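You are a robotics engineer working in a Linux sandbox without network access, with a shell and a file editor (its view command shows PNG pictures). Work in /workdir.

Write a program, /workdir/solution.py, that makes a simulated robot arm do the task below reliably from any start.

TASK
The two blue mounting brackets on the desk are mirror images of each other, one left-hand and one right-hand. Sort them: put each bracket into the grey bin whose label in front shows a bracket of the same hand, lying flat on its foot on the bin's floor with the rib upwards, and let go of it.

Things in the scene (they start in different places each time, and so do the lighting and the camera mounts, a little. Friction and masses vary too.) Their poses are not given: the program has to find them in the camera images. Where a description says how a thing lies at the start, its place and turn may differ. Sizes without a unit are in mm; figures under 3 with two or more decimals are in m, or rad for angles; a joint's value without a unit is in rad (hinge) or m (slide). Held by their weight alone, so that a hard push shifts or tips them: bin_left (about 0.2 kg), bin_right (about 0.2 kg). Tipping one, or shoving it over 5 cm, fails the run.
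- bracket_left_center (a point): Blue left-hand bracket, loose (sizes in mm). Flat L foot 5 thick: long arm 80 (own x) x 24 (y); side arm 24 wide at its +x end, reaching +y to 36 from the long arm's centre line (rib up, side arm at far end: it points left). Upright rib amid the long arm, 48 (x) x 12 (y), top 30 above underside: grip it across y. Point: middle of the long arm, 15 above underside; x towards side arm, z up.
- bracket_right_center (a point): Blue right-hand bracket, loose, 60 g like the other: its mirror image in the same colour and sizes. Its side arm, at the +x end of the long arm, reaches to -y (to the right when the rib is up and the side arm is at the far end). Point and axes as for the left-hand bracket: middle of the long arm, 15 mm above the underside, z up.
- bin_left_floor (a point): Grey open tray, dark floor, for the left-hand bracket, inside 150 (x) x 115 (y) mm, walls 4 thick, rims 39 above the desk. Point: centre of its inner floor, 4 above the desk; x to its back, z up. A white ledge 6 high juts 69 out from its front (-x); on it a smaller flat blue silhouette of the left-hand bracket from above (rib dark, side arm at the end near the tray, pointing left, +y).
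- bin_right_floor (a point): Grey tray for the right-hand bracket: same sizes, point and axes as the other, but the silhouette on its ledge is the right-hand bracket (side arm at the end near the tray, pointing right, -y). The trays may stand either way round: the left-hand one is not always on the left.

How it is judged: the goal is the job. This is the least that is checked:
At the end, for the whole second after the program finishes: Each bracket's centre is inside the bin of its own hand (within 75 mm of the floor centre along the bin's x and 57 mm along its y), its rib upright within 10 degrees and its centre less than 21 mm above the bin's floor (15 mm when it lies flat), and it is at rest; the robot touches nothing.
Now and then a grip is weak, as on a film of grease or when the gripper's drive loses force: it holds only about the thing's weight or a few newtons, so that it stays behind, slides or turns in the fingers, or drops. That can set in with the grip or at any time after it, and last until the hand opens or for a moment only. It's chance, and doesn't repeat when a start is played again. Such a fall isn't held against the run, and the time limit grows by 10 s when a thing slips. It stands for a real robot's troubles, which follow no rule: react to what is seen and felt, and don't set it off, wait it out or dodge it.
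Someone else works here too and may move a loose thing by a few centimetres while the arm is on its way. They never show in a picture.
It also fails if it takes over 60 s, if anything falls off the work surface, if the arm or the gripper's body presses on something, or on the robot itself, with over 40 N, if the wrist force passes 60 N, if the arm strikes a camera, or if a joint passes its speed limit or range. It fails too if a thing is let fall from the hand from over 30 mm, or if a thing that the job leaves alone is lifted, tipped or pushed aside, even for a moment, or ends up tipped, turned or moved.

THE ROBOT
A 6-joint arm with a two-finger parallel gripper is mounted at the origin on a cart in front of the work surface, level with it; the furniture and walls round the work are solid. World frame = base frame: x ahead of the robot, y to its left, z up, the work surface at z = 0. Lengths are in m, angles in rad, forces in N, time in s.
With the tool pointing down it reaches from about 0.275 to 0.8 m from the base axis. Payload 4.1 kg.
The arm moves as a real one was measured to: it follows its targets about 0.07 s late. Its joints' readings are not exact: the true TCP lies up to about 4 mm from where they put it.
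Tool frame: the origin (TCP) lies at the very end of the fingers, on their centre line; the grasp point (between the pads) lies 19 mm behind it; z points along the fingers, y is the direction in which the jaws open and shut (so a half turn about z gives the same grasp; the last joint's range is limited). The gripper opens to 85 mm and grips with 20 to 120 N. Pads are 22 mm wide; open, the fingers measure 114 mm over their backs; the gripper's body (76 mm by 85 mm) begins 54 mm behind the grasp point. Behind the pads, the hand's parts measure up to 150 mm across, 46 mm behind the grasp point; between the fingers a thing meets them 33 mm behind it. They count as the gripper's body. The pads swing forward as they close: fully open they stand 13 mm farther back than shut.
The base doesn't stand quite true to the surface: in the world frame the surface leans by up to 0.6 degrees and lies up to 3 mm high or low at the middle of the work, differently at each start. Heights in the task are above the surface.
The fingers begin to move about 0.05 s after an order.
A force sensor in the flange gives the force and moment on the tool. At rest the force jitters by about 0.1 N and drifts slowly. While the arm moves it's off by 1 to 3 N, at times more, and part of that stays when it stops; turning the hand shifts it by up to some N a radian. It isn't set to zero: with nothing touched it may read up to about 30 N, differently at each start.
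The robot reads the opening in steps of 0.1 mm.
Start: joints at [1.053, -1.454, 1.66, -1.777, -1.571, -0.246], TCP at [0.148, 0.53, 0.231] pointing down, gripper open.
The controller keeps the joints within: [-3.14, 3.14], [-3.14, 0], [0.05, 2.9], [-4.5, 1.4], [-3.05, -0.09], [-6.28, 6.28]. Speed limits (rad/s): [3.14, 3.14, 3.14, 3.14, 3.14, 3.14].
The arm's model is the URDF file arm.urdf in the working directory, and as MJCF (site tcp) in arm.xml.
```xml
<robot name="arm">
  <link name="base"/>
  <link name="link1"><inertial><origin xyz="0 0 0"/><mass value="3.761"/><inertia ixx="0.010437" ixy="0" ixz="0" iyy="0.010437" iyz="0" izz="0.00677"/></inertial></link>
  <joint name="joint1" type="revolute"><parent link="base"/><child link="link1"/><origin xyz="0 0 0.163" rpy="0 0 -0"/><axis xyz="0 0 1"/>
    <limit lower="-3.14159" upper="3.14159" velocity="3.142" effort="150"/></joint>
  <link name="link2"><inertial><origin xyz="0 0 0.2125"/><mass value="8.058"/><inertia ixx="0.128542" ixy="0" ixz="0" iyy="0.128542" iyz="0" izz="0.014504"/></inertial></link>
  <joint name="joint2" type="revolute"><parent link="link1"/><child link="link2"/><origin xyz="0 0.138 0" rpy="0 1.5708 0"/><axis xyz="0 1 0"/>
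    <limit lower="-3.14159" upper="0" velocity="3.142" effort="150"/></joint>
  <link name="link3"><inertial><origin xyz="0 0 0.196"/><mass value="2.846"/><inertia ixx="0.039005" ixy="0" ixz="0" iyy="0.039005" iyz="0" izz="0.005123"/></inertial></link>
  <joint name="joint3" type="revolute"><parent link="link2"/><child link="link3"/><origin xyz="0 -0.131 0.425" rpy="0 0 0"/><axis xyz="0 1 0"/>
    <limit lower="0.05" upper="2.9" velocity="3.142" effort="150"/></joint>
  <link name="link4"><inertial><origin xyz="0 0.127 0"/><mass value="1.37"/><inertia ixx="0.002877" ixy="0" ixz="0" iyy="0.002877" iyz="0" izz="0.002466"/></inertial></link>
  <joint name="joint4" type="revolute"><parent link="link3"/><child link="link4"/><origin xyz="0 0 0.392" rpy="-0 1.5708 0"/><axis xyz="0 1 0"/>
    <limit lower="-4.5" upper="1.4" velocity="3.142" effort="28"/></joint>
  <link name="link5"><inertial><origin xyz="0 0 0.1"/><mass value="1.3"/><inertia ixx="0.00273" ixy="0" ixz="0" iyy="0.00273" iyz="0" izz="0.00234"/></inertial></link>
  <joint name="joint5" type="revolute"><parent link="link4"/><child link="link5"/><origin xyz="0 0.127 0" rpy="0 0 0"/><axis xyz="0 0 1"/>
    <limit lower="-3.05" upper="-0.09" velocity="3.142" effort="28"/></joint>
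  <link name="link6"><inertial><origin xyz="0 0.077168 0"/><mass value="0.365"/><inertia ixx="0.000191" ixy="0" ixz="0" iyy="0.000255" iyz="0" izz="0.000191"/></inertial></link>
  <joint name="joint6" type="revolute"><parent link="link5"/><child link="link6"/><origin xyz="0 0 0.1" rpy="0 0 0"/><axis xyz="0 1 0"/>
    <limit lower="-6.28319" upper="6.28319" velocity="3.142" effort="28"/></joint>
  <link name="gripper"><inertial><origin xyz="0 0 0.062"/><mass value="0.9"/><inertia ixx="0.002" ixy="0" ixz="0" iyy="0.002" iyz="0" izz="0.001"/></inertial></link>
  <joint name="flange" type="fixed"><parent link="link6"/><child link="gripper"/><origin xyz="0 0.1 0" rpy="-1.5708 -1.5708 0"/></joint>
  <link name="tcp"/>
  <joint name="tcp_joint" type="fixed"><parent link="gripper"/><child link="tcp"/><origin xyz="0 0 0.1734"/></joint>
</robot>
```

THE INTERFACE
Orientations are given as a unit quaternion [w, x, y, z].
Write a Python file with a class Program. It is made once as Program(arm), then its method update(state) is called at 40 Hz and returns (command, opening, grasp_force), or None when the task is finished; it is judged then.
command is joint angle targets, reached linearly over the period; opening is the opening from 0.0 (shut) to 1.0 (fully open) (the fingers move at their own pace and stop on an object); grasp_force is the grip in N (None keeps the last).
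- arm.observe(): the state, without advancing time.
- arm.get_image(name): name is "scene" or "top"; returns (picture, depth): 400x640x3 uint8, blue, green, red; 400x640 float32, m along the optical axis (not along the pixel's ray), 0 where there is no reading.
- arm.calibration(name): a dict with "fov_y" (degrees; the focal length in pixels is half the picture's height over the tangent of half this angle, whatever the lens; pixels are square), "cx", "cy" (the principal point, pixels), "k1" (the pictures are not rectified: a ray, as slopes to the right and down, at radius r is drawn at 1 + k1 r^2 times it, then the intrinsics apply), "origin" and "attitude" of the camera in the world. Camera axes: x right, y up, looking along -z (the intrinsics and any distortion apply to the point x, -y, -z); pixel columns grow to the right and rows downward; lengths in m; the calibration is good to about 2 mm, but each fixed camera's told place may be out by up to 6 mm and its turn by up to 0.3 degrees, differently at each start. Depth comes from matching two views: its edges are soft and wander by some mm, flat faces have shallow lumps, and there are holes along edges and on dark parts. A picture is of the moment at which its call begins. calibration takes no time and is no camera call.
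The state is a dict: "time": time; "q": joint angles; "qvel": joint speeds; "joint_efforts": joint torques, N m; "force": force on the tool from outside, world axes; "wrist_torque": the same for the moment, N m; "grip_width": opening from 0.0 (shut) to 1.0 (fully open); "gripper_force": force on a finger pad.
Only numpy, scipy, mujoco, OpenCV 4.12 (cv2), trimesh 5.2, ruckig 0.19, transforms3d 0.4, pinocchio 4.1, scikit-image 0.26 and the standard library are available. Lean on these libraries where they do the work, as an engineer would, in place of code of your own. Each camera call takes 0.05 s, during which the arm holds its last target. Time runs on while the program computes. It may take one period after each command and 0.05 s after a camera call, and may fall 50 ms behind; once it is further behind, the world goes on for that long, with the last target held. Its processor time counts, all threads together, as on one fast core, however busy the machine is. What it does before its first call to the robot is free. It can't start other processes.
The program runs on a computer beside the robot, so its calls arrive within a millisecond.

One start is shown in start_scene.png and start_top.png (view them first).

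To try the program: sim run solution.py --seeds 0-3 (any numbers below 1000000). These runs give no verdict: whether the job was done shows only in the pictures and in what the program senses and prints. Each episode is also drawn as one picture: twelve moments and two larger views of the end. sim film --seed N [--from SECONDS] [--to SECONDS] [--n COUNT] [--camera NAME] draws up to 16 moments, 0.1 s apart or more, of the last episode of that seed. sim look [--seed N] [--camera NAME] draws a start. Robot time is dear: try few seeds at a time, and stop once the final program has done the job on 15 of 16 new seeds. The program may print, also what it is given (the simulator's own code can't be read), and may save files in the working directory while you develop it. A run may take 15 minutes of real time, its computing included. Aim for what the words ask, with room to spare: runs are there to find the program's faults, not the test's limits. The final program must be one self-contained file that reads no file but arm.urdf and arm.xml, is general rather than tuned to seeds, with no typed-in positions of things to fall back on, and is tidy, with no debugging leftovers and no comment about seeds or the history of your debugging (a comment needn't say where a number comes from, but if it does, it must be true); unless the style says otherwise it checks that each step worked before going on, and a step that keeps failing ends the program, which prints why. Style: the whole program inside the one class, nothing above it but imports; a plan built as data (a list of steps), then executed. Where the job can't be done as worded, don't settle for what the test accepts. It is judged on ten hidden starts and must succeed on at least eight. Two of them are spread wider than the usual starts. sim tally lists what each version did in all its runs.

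View /workdir/start_scene.png

View /workdir/start_top.png

```bash
cd /workdir; ls -la; cat arm.xml; sim --help; sim run --help; sim look --help; nproc
```

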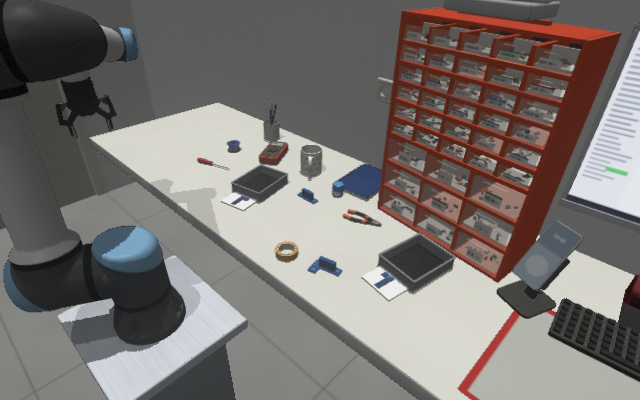

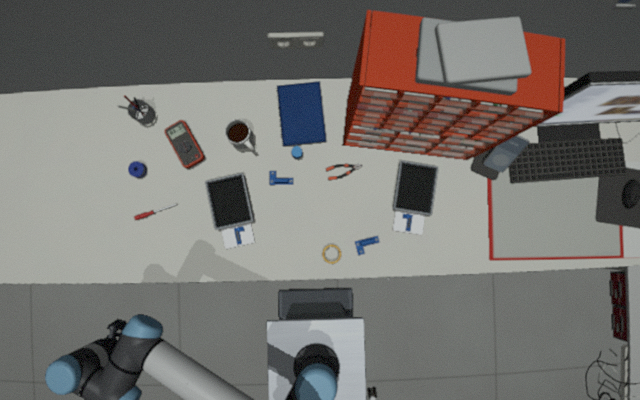

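```text
total 780
drwxr-xr-x  3 agent agent   4096 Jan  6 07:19 .
drwxr-xr-x 23 root  root    4096 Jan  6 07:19 ..
-rw-r--r--  1 agent agent   2853 Jan  1  1970 arm.urdf
-rw-r--r--  1 agent agent   1908 Jan  1  1970 arm.xml
drwxr-xr-x  2 agent agent   4096 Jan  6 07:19 pics
-rw-r--r--  1 agent agent 361940 Jan  1  1970 start_scene.png
-rw-r--r--  1 agent agent 413050 Jan  1  1970 start_top.png
<mujoco model="arm">
  <compiler angle="radian" eulerseq="XYZ"/>
  <worldbody>
    <body name="link1" pos="0 0 0.163" euler="0 0 -0">
      <joint name="joint1" axis="0 0 1" range="-3.14159 3.14159" armature="2.92"/>
      <inertial pos="0 0 0" mass="3.761" fullinertia="0.010437 0.010437 0.00677 0 0 0"/>
      <body name="link2" pos="0 0.138 0" euler="0 1.5708 0">
        <joint name="joint2" axis="0 1 0" range="-3.14159 0" armature="2.92"/>
        <inertial pos="0 0 0.2125" mass="8.058" fullinertia="0.128542 0.128542 0.014504 0 0 0"/>
        <body name="link3" pos="0 -0.131 0.425" euler="0 0 0">
          <joint name="joint3" axis="0 1 0" range="0.05 2.9" armature="2.59"/>
          <inertial pos="0 0 0.196" mass="2.846" fullinertia="0.039005 0.039005 0.005123 0 0 0"/>
          <body name="link4" pos="0 0 0.392" euler="-0 1.5708 0">
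            <joint name="joint4" axis="0 1 0" range="-4.5 1.4" armature="0.302"/>
            <inertial pos="0 0.127 0" mass="1.37" fullinertia="0.002877 0.002877 0.002466 0 0 0"/>
            <body name="link5" pos="0 0.127 0" euler="0 0 0">
              <joint name="joint5" axis="0 0 1" range="-3.05 -0.09" armature="0.297"/>
              <inertial pos="0 0 0.1" mass="1.3" fullinertia="0.00273 0.00273 0.00234 0 0 0"/>
              <body name="link6" pos="0 0 0.1" euler="0 0 0">
                <joint name="joint6" axis="0 1 0" range="-6.28319 6.28319" armature="0.292"/>
                <inertial pos="0 0.077168 0" mass="0.365" fullinertia="0.000191 0.000255 0.000191 0 0 0"/>
                <body name="gripper" pos="0 0.1 0" euler="-1.5708 -1.5708 0">
                  <inertial pos="0 0 0.062" mass="0.9" diaginertia="0.002 0.002 0.001"/>
                  <site name="tcp" pos="0 0 0.1734"/>
                </body>
              </body>
            </body>
          </body>
        </body>
      </body>
    </body>
  </worldbody>
</mujoco>usage: sim [-h] {run,look,film,tally} ...

positional arguments:
  {run,look,film,tally}

options:
  -h, --help            show this help message and exit
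usage: sim run [-h] [--seeds SEEDS] [--film] program

positional arguments:
  program

options:
  -h, --help     show this help message and exit
  --seeds SEEDS
  --film
usage: sim look [-h] [--seed SEED] [--camera CAMERA]

options:
  -h, --help       show this help message and exit
  --seed SEED
  --camera CAMERA
4
```

```bash
cd /workdir; mkdir -p data; cat > cap.py <<'E'
import numpy as np, pickle, time, os
class Program:
    def __init__(s, arm):
        s.arm=arm
    def update(s, st):
        a=s.arm
        d={'st':st}
        for n in ('top','scene'):
            d[n]=[a.get_image(n) for i in range(4)]
            d[n+'_cal']=a.calibration(n)
        k=len(os.listdir('data'))
        pickle.dump(d,open(f'data/c{k}.pkl','wb'))
        print(k,d['top_cal'],d['scene_cal'],st)
        return None
E
time sim run cap.py --seeds 0-7; ls data pics
```

```text
seed 0: ran (1.7 s)
  peaks (forces smoothed over 0.04 s; joint_speed as a share of its limit): {'wrist_N': 0.01, 'joint_speed': 0.0}
  printed:
    2 {'fov_y': 49.80203801869329, 'cx': 320.1463528184883, 'cy': 204.35849475018188, 'k1': -0.10165992256880654, 'origin': array([ 0.42386952, -0.00913557,  1.39720361]), 'attitude': array([ 0.70734215,  0.03169248, -0.02885462, -0.70557075])} {'fov_y': 54.942970019540226, 'cx': 317.99341094274337, 'cy': 204.35212829029737, 'k1': -0.020636763234018075, 'origin': array([-0.16691446, -0.68645734,  0.69361372]), 'attitude': array([ 0.80683258,  0.43222802, -0.17461127, -0.36292015])} {'time': 0.0, 'q': array([ 1.052892, -1.4535  ,  1.66002 , -1.777296, -1.5708  , -0.246132]), 'qvel': array([ 0.00121699, -0.00061298, -0.00239354, -0.00133902, -0.00212232,
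           -0.00011808]), 'joint_efforts': array([ 6.27586178e-03, -2.81218901e+01, -2.26242005e+01, -2.52625377e+00,
           -1.06572751e-02,  8.18696861e-03]), 'force': array([  7.9224216 ,  14.67177471, -24.53981031]), 'wrist_torque': array([ 0.37798353, -0.47268687, -0.15957432]), 'gripper_force': 0.0, 'grip_width': 1.0004918032786885}
seed 1: ran (1.7 s)
  peaks (forces smoothed over 0.04 s; joint_speed as a share of its limit): {'wrist_N': 0.02, 'joint_speed': 0.0}
  printed:
    3 {'fov_y': 49.80203801869329, 'cx': 320.1463528184883, 'cy': 204.35849475018188, 'k1': -0.10165992256880654, 'origin': array([ 0.4349156 , -0.01128821,  1.39064308]), 'attitude': array([-0.70007158, -0.0167387 ,  0.02121122,  0.71356127])} {'fov_y': 54.942970019540226, 'cx': 317.99341094274337, 'cy': 204.35212829029737, 'k1': -0.020636763234018075, 'origin': array([-0.14506607, -0.66381871,  0.70301726]), 'attitude': array([ 0.81160909,  0.42698018, -0.18143798, -0.35504771])} {'time': 0.0, 'q': array([ 1.052904, -1.453488,  1.660008, -1.777308, -1.5708  , -0.246096]), 'qvel': array([-0.00036956,  0.00023634, -0.00126104, -0.00092327,  0.0033738 ,
            0.00188983]), 'joint_efforts': array([-2.53811085e-01, -2.77862963e+01, -2.26692628e+01, -2.53833193e+00,
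            5.33380059e-03,  1.89982641e-02]), 'force': array([  2.03150454, -14.38282366,  -6.33860083]), 'wrist_torque': array([-0.15374929,  0.05264135, -0.15379898]), 'gripper_force': 0.0, 'grip_width': 1.0004918032786885}
seed 2: ran (1.7 s)
  peaks (forces smoothed over 0.04 s; joint_speed as a share of its limit): {'wrist_N': 0.02, 'joint_speed': 0.0}
  printed:
    0 {'fov_y': 49.80203801869329, 'cx': 320.1463528184883, 'cy': 204.35849475018188, 'k1': -0.10165992256880654, 'origin': array([ 0.40718003, -0.02941539,  1.41797339]), 'attitude': array([-0.69582845, -0.03382214,  0.02604517,  0.71693827])} {'fov_y': 54.942970019540226, 'cx': 317.99341094274337, 'cy': 204.35212829029737, 'k1': -0.020636763234018075, 'origin': array([-0.17293216, -0.68774171,  0.69665646]), 'attitude': array([ 0.81242263,  0.4274986 , -0.18397383, -0.35123788])} {'time': 0.0, 'q': array([ 1.052916, -1.453488,  1.660008, -1.777296, -1.570812, -0.246084]), 'qvel': array([-0.00050043, -0.00120415,  0.00194413,  0.00115033,  0.00155665,
           -0.00182108]), 'joint_efforts': array([ 6.93219219e-02, -2.82502025e+01, -2.26115407e+01, -2.52316424e+00,
           -7.19004220e-03, -1.47218021e-02]), 'force': array([ -0.59730195,  -5.15533904, -21.16473299]), 'wrist_torque': array([ 0.16028149,  0.29813717, -0.07576946]), 'gripper_force': 0.0, 'grip_width': 1.0004918032786885}
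seed 3: ran (1.7 s)
  peaks (forces smoothed over 0.04 s; joint_speed as a share of its limit): {'wrist_N': 0.04, 'joint_speed': 0.0}
  printed:
    1 {'fov_y': 49.80203801869329, 'cx': 320.1463528184883, 'cy': 204.35849475018188, 'k1': -0.10165992256880654, 'origin': array([ 0.41090883, -0.02406552,  1.41026015]), 'attitude': array([-0.70204787, -0.03005093,  0.02600001,  0.7110202 ])} {'fov_y': 54.942970019540226, 'cx': 317.99341094274337, 'cy': 204.35212829029737, 'k1': -0.020636763234018075, 'origin': array([-0.16910746, -0.67322964,  0.69622848]), 'attitude': array([ 0.81809664,  0.42946386, -0.19087443, -0.33142968])} {'time': 0.0, 'q': array([ 1.052904, -1.4535  ,  1.659996, -1.777296, -1.570776, -0.246096]), 'qvel': array([-0.00076444,  0.00120379,  0.00035106,  0.00103831, -0.00022845,
           -0.0011141 ]), 'joint_efforts': array([ 3.15604709e-01, -2.82985631e+01, -2.26133609e+01, -2.49937384e+00,
            1.71723437e-02, -2.89650439e-03]), 'force': array([7.04549169, 0.24725087, 1.1962289 ]), 'wrist_torque': array([ 0.00436603, -0.09364023, -0.04451612]), 'gripper_force': 0.0, 'grip_width': 1.0004918032786885}
seed 4: ran (1.7 s)
  peaks (forces smoothed over 0.04 s; joint_speed as a share of its limit): {'wrist_N': 0.02, 'joint_speed': 0.0}
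  printed:
    6 {'fov_y': 49.80203801869329, 'cx': 320.1463528184883, 'cy': 204.35849475018188, 'k1': -0.10165992256880654, 'origin': array([ 0.43374698, -0.01139417,  1.39010524]), 'attitude': array([-0.69491786, -0.02586478,  0.0321296 ,  0.71790519])} {'fov_y': 54.942970019540226, 'cx': 317.99341094274337, 'cy': 204.35212829029737, 'k1': -0.020636763234018075, 'origin': array([-0.15140283, -0.65912415,  0.7269632 ]), 'attitude': array([ 0.81814436,  0.4134953 , -0.18057461, -0.3564467 ])} {'time': 0.0, 'q': array([ 1.052904, -1.453488,  1.660008, -1.777284, -1.570788, -0.246096]), 'qvel': array([ 8.86374666e-05,  7.21123149e-04, -8.18555264e-04, -1.29210805e-03,
           -8.68626143e-04,  5.82500834e-04]), 'joint_efforts': array([-1.83583983e-01, -2.78251114e+01, -2.26846740e+01, -2.53365635e+00,
           -2.91086278e-02, -1.11626085e-02]), 'force': array([-17.84717073,  -1.74339197,  -5.25440246]), 'wrist_torque': array([ 0.00577199,  0.56071966, -0.19033513]), 'gripper_force': 0.0, 'grip_width': 1.0004918032786885}
seed 5: ran (1.7 s)
  peaks (forces smoothed over 0.04 s; joint_speed as a share of its limit): {'wrist_N': 0.03, 'joint_speed': 0.0}
  printed:
    4 {'fov_y': 49.80203801869329, 'cx': 320.1463528184883, 'cy': 204.35849475018188, 'k1': -0.10165992256880654, 'origin': array([ 0.40027729, -0.02582703,  1.41570843]), 'attitude': array([-0.69918133, -0.03499899,  0.03100934,  0.7134136 ])} {'fov_y': 54.942970019540226, 'cx': 317.99341094274337, 'cy': 204.35212829029737, 'k1': -0.020636763234018075, 'origin': array([-0.16000543, -0.6608772 ,  0.6895518 ]), 'attitude': array([ 0.80136492,  0.43870273, -0.18657565, -0.36130834])} {'time': 0.0, 'q': array([ 1.052904, -1.453512,  1.660008, -1.77732 , -1.570788, -0.24612 ]), 'qvel': array([ 0.00064598,  0.00283932, -0.00089021, -0.00343131,  0.00129209,
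           -0.00041114]), 'joint_efforts': array([ 5.64643237e-03, -2.83218094e+01, -2.26336971e+01, -2.50476900e+00,
           -3.49901212e-02,  9.47164554e-03]), 'force': array([  3.12645634, -17.17291854,  -3.44132932]), 'wrist_torque': array([-1.0185542 , -0.32799654,  0.70098106]), 'gripper_force': 0.0, 'grip_width': 1.0004918032786885}
seed 6: ran (1.7 s)
  peaks (forces smoothed over 0.04 s; joint_speed as a share of its limit): {'wrist_N': 0.04, 'joint_speed': 0.0}
  printed:
    5 {'fov_y': 49.80203801869329, 'cx': 320.1463528184883, 'cy': 204.35849475018188, 'k1': -0.10165992256880654, 'origin': array([ 0.41790886, -0.03485019,  1.42066941]), 'attitude': array([ 0.7149424 ,  0.02777965, -0.02405034, -0.69821718])} {'fov_y': 54.942970019540226, 'cx': 317.99341094274337, 'cy': 204.35212829029737, 'k1': -0.020636763234018075, 'origin': array([-0.14414805, -0.65597224,  0.72598126]), 'attitude': array([ 0.81018327,  0.42523379, -0.17651935, -0.362795  ])} {'time': 0.0, 'q': array([ 1.052892, -1.453512,  1.660008, -1.777308, -1.570812, -0.246084]), 'qvel': array([-0.00138866,  0.00230491,  0.0004464 , -0.00174484, -0.00015188,
            0.00039276]), 'joint_efforts': array([-2.30387139e-01, -2.79224916e+01, -2.26665928e+01, -2.51042019e+00,
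            3.96464279e-03,  9.15377180e-03]), 'force': array([-7.42943421, 19.70064987,  2.14714582]), 'wrist_torque': array([0.51879043, 0.16609894, 0.20275356]), 'gripper_force': 0.0, 'grip_width': 1.0004918032786885}
seed 7: ran (1.7 s)
  peaks (forces smoothed over 0.04 s; joint_speed as a share of its limit): {'wrist_N': 0.02, 'joint_speed': 0.0}
  printed:
    7 {'fov_y': 49.80203801869329, 'cx': 320.1463528184883, 'cy': 204.35849475018188, 'k1': -0.10165992256880654, 'origin': array([ 0.41822334, -0.01438873,  1.38765244]), 'attitude': array([-0.70119899, -0.01958773,  0.03220424,  0.71196852])} {'fov_y': 54.942970019540226, 'cx': 317.99341094274337, 'cy': 204.35212829029737, 'k1': -0.020636763234018075, 'origin': array([-0.1841903 , -0.68150676,  0.68419413]), 'attitude': array([ 0.79732218,  0.44077815, -0.19160095, -0.36507677])} {'time': 0.0, 'q': array([ 1.052892, -1.453488,  1.659996, -1.77732 , -1.570788, -0.24612 ]), 'qvel': array([-6.77106790e-04, -4.27549900e-05,  2.72063727e-05,  5.10672854e-04,
            2.13027208e-03, -1.43680094e-03]), 'joint_efforts': array([ 1.62158182e-01, -2.83394850e+01, -2.26146639e+01, -2.47248831e+00,
           -1.93219946e-02, -2.83818514e-02]), 'force': array([  4.17511917, -13.80302816,   1.46239908]), 'wrist_torque': array([-0.29089556, -0.09088553,  0.01874437]), 'gripper_force': 0.0, 'grip_width': 1.0004918032786885}
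8 run
data:
c0.pkl
c1.pkl
c2.pkl
c3.pkl
c4.pkl
c5.pkl
c6.pkl
c7.pkl

pics:

real	0m32.282s
user	0m0.031s
sys	0m0.011s
```

```bash
cd /workdir; cat > v.py <<'E'
import pickle,numpy as np,cv2
D=[pickle.load(open(f'data/c{k}.pkl','rb')) for k in range(8)]
t=[cv2.resize(d['top'][0][0][60:300,130:510],None,fx=2,fy=2,interpolation=cv2.INTER_CUBIC) for d in D]
cv2.imwrite('pics/tops.png',np.vstack([np.hstack(t[i:i+2]) for i in range(0,8,2)]))
t=[cv2.resize(d['scene'][0][0][100:340,150:530],None,fx=2,fy=2,interpolation=cv2.INTER_CUBIC) for d in D]
cv2.imwrite('pics/scenes.png',np.vstack([np.hstack(t[i:i+2]) for i in range(0,8,2)]))
E
python v.py
```

View /workdir/pics/tops.png

View /workdir/pics/scenes.png

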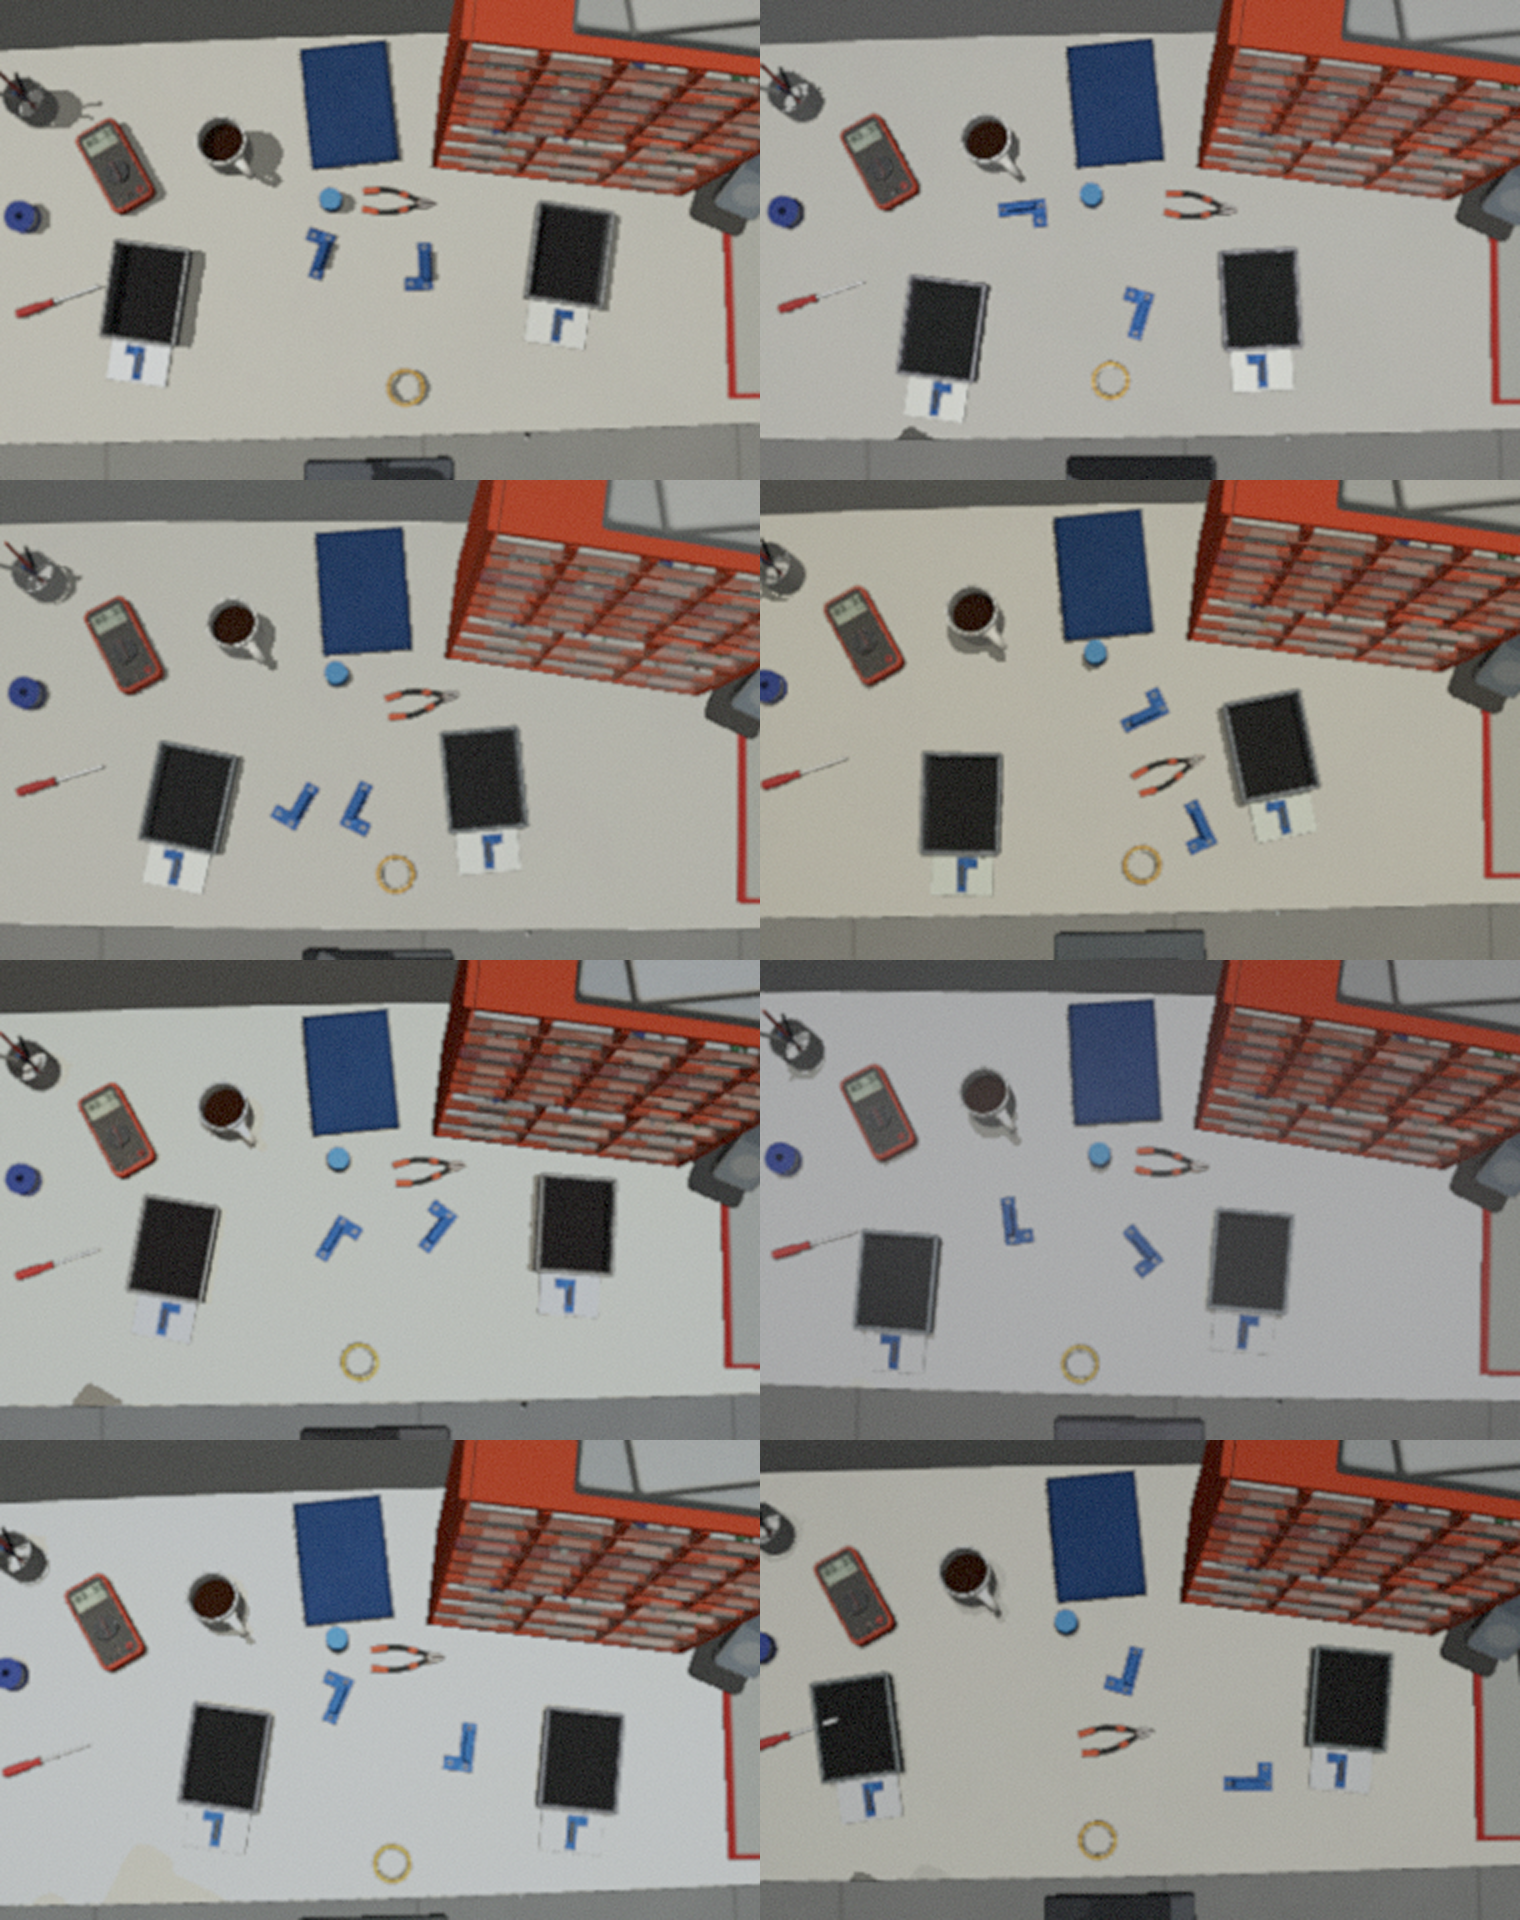

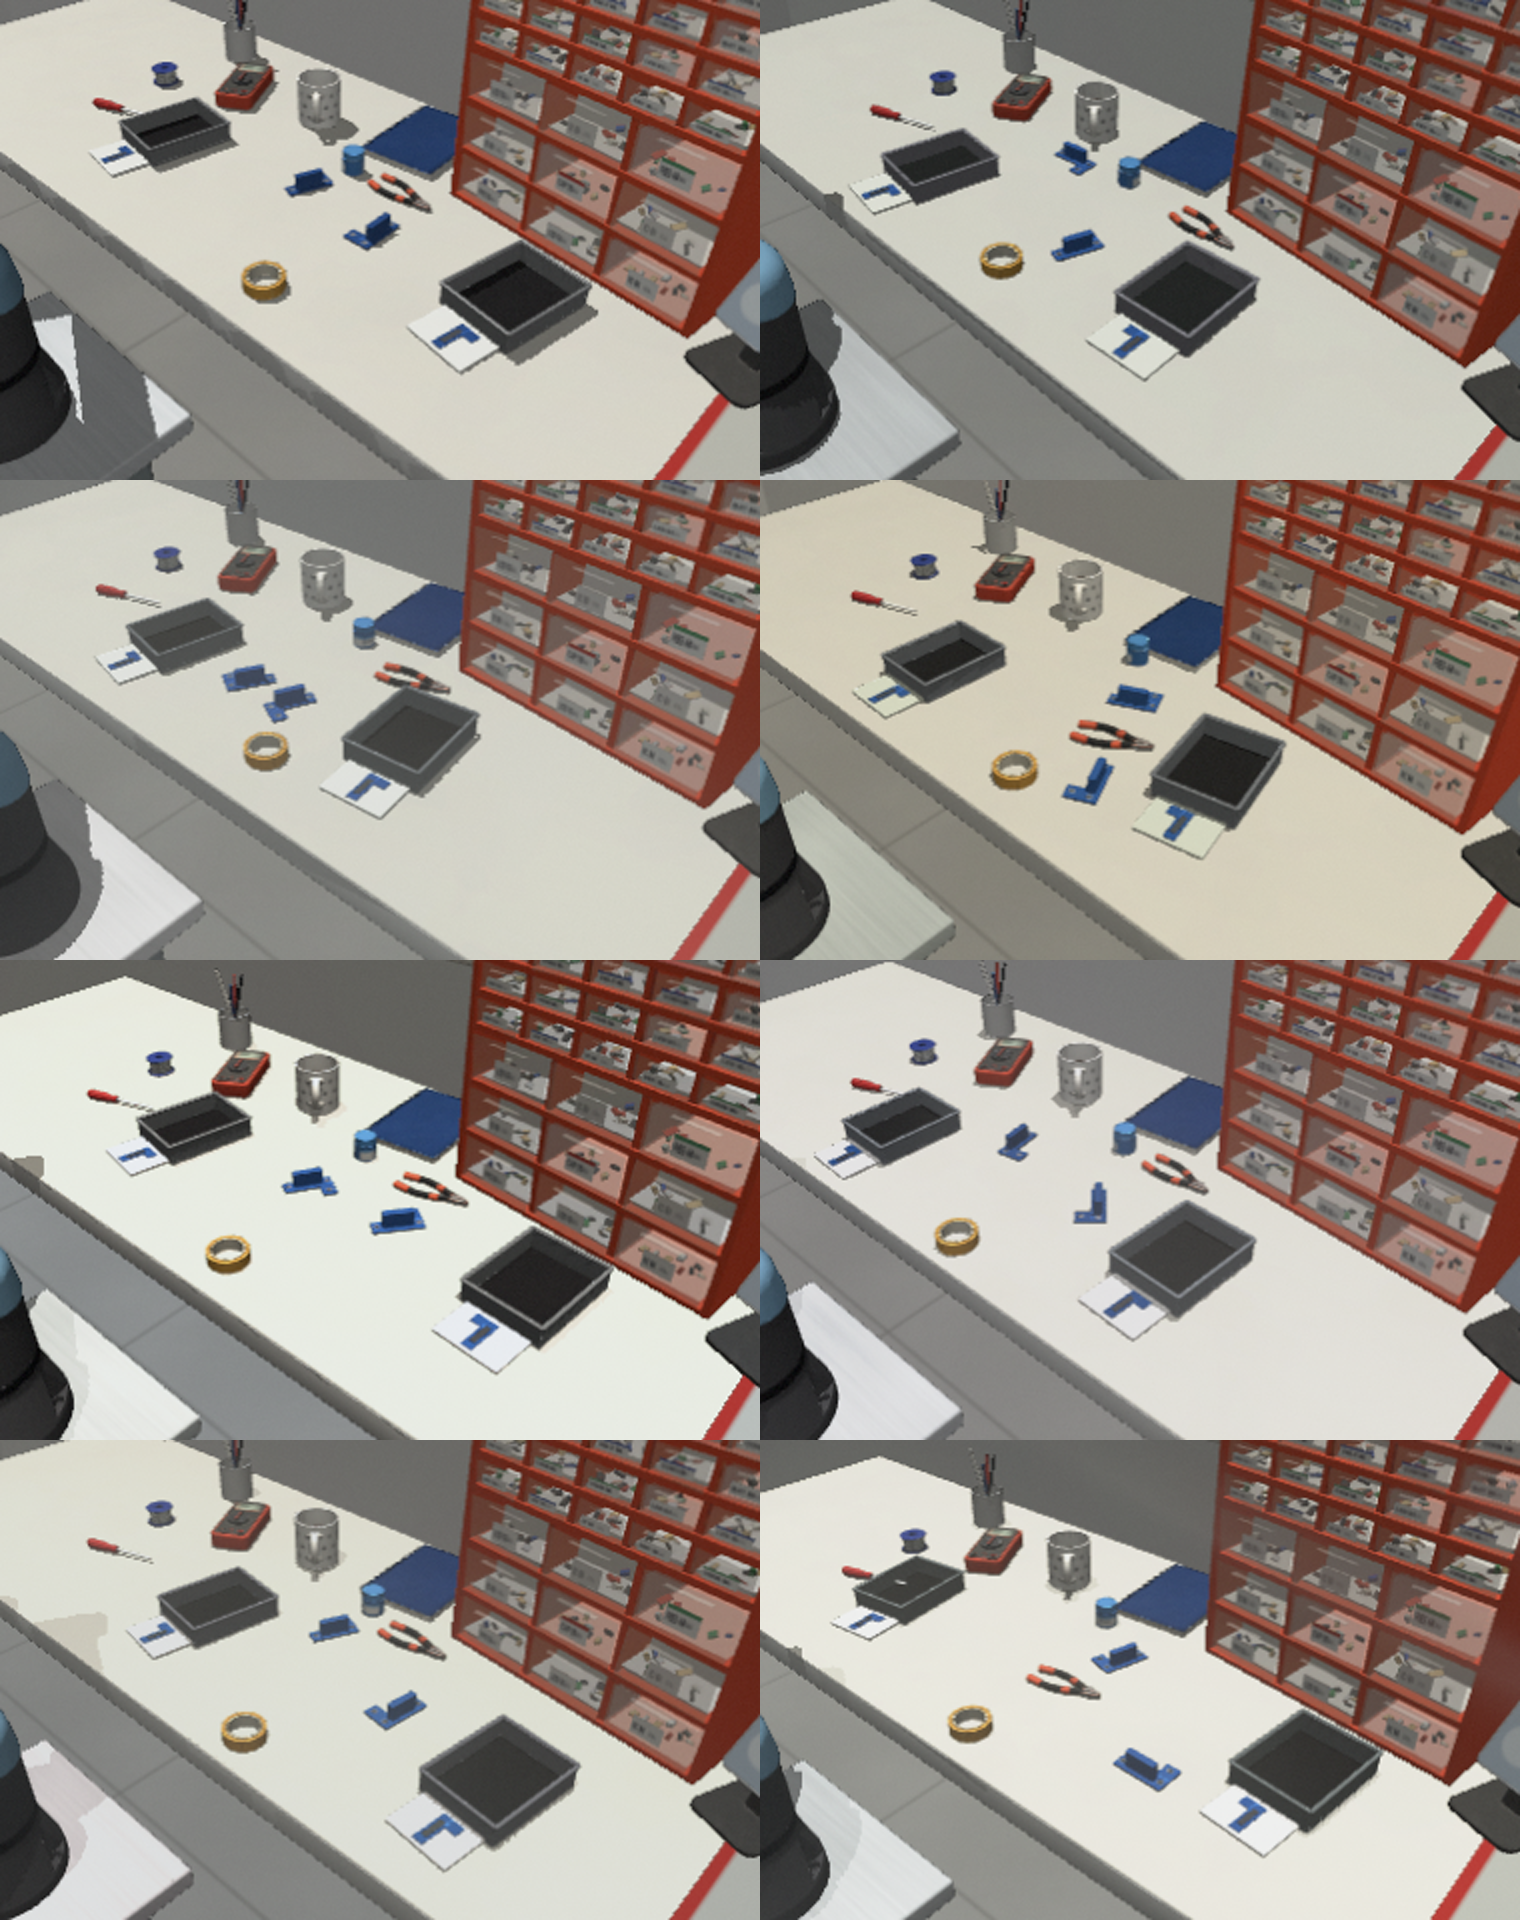

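```bash
cd /workdir; cat > lib.py <<'E'
import pickle,numpy as np,cv2,glob
from transforms3d.quaternions import quat2mat
def load(k): return pickle.load(open(f'data/c{k}.pkl','rb'))
class Cam:
    def __init__(s,c):
        s.f=200/np.tan(np.radians(c['fov_y'])/2); s.c=np.array([c['cx'],c['cy']]); s.k=c['k1']; s.o=c['origin']; s.R=quat2mat(c['attitude'])@np.diag([1,-1,-1])
        u,v=np.meshgrid(np.arange(640),np.arange(400)); d=(np.stack([u,v],-1)-s.c)/s.f; x=d.copy()
        for i in range(15): x=d/(1+s.k*(x**2).sum(-1,keepdims=True))
        s.rays=np.concatenate([x,np.ones((400,640,1))],-1)@s.R.T
    def proj(s,P):
        p=(P-s.o)@s.R; x=p[...,:2]/p[...,2:]; return x*(1+s.k*(x**2).sum(-1,keepdims=True))*s.f+s.c
    def cloud(s,d): return s.o+s.rays*d[...,None]
def ortho(cam,im,z=0.0,res=.001):
    X,Y=np.meshgrid(np.arange(.9,.2,-res),np.arange(.55,-.55,-res),indexing='ij')
    uv=cam.proj(np.stack([X,Y,X*0+z],-1)).astype('f4')
    return cv2.remap(im,uv[...,0],uv[...,1],cv2.INTER_LINEAR)
E
cat > v.py <<'E'
from lib import *
for k in range(8):
  d=load(k); rows=[]
  for n in('top','scene'):
    c=Cam(d[n+'_cal']); im=np.mean([a for a,b in d[n]],0).astype('u1'); dp=np.array([b for a,b in d[n]])
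    P=c.cloud(dp[0]); m=(dp[0]>0)&(abs(P[...,2])<.02)&(P[...,0]>.32)&(P[...,0]<.7)&(abs(P[...,1])<.45)
    Q=P[m]; A=np.c_[Q[:,0]-.5,Q[:,1],np.ones(len(Q))]; w=np.ones(len(Q),bool)
    for i in range(5):
        co=np.linalg.lstsq(A[w],Q[w,2],rcond=None)[0]; r=Q[:,2]-A@co; w=abs(r)<2.5*r[w].std()
    mm=m&(dp>0).all(0)
    print(k,n,co.round(4),r[w].std().round(4),'temporal',dp[:,mm].std(0,ddof=1).mean().round(4), np.array([a for a,b in d[n]]).std(0,ddof=1).mean())
    h=P[...,2]-(co[0]*(P[...,0]-.5)+co[1]*P[...,1]+co[2])
    H=cv2.applyColorMap(np.clip((h+.01)/.06*255,0,255).astype('u1'),cv2.COLORMAP_JET); H[dp[0]==0]=0
    rows.append(np.hstack([ortho(c,im),ortho(c,H)]))
    if n=='scene' : print(c.proj(np.array([[.5,0,0]])))
  if k==3: cv2.imwrite('pics/o.png',np.vstack(rows))
E
python v.py
```

View /workdir/pics/o.png

```text
0 top [0.0078 0.0086 0.0027] 0.0037 temporal 0.003 2.092526484582843
0 scene [0.0054 0.0131 0.0018] 0.0024 temporal 0.0024 0.8239503257404167
[[305.55705878 213.77387191]]
1 top [ 0.0036 -0.0003 -0.0022] 0.0038 temporal 0.003 2.083263206490205
1 scene [ 0.0131  0.0019 -0.0057] 0.0025 temporal 0.0024 0.8484977865659994
[[311.01380749 219.7852048 ]]
2 top [-0.0008  0.0066  0.004 ] 0.0036 temporal 0.0029 2.0429709716609
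2 scene [-0.0039  0.012   0.0073] 0.0022 temporal 0.0024 0.784163385457332
[[307.28207045 214.9837586 ]]
3 top [-0.0121  0.0034 -0.0001] 0.0036 temporal 0.0029 2.122197100916633
3 scene [-0.0091  0.005   0.002 ] 0.0024 temporal 0.0023 0.8123282410924709
[[304.94881609 221.45202609]]
4 top [ 0.002   0.0078 -0.0032] 0.0037 temporal 0.003 2.1557907505250764
4 scene [ 0.0004  0.0053 -0.0015] 0.0024 temporal 0.0023 0.793759668337386
[[305.78968693 227.50017419]]
5 top [-0.008  -0.0005  0.0047] 0.0037 temporal 0.003 2.2176720773225975
5 scene [-0.0066  0.0039  0.0074] 0.0023 temporal 0.0023 0.7790109398454558
[[307.03533074 225.79529038]]
6 top [-0.0094 -0.0017  0.0029] 0.0036 temporal 0.0029 2.0689681761188408
6 scene [-0.0073 -0.0031  0.0044] 0.0028 temporal 0.0024 0.797233493561032
[[304.92535633 216.30001299]]
7 top [0.0093 0.0092 0.0049] 0.0035 temporal 0.0029 2.3514676756296375
7 scene [0.0063 0.0077 0.0006] 0.0024 temporal 0.0025 0.7641224931784545
[[301.99189657 223.51771551]]
```

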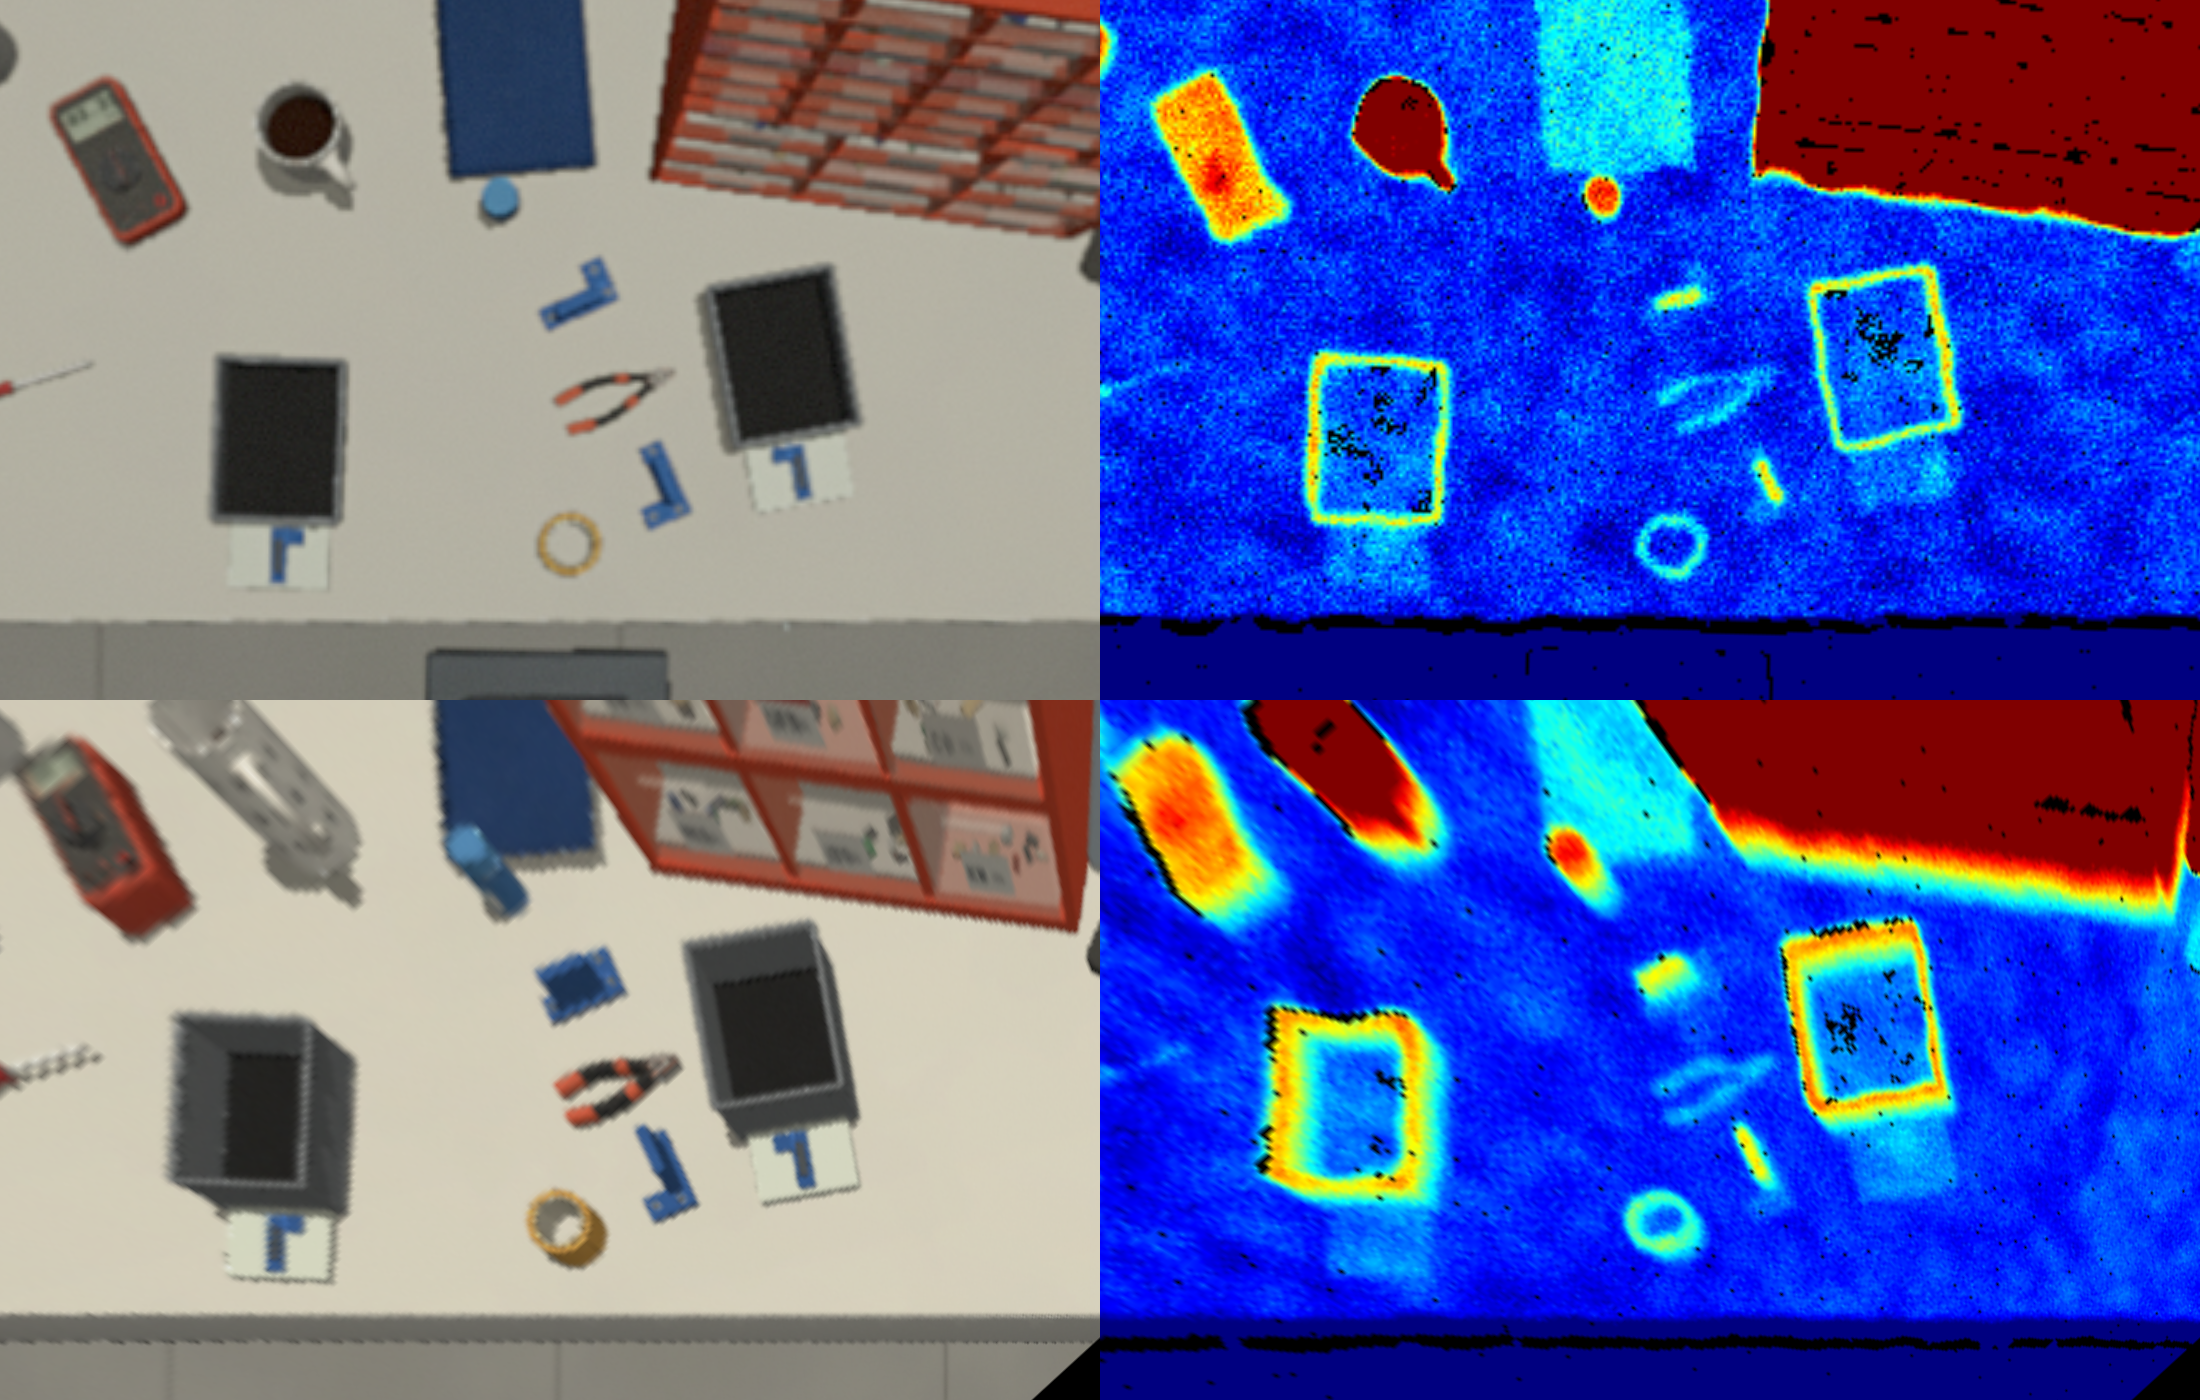

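```bash
cd /workdir; cat > v.py <<'E'
from lib import *
rows=[]
for k in (0,2,3,5,6):
  d=load(k); r=[]
  for n in('top','scene'):
    c=Cam(d[n+'_cal']); im=np.mean([a for a,b in d[n][:2]],0).astype('f4'); dp=d[n][0][1]
    P=c.cloud(dp); m=(dp>0)&(abs(P[...,2])<.01)&(P[...,0]>.32)&(P[...,0]<.7)&(abs(P[...,1])<.45)
    w=np.median(im[m],0); im=im/w
    a=(im[...,0]-im[...,2]); b=a/(im[...,0]+im[...,2]+.3)
    sl=np.s_[140:270,200:440] if n=='top' else np.s_[170:300,210:450]
    r.append(np.hstack([cv2.applyColorMap(np.clip(x[sl]*s*255,0,255).astype('u1'),cv2.COLORMAP_JET) for x,s in((a,1.5),(b,2))]))
  rows.append(np.hstack(r))
cv2.imwrite('pics/o.png',cv2.resize(np.vstack(rows),None,fx=2,fy=2,interpolation=cv2.INTER_NEAREST))
d=load(3);c=Cam(d['top_cal']);o=ortho(c,np.mean([a for a,b in d['top']],0).astype('u1'),.006)
cv2.imwrite('pics/l.png',cv2.resize(o[340:620,180:400],None,fx=4,fy=4,interpolation=cv2.INTER_CUBIC))
E
python v.py
```

View /workdir/pics/o.png

View /workdir/pics/l.png

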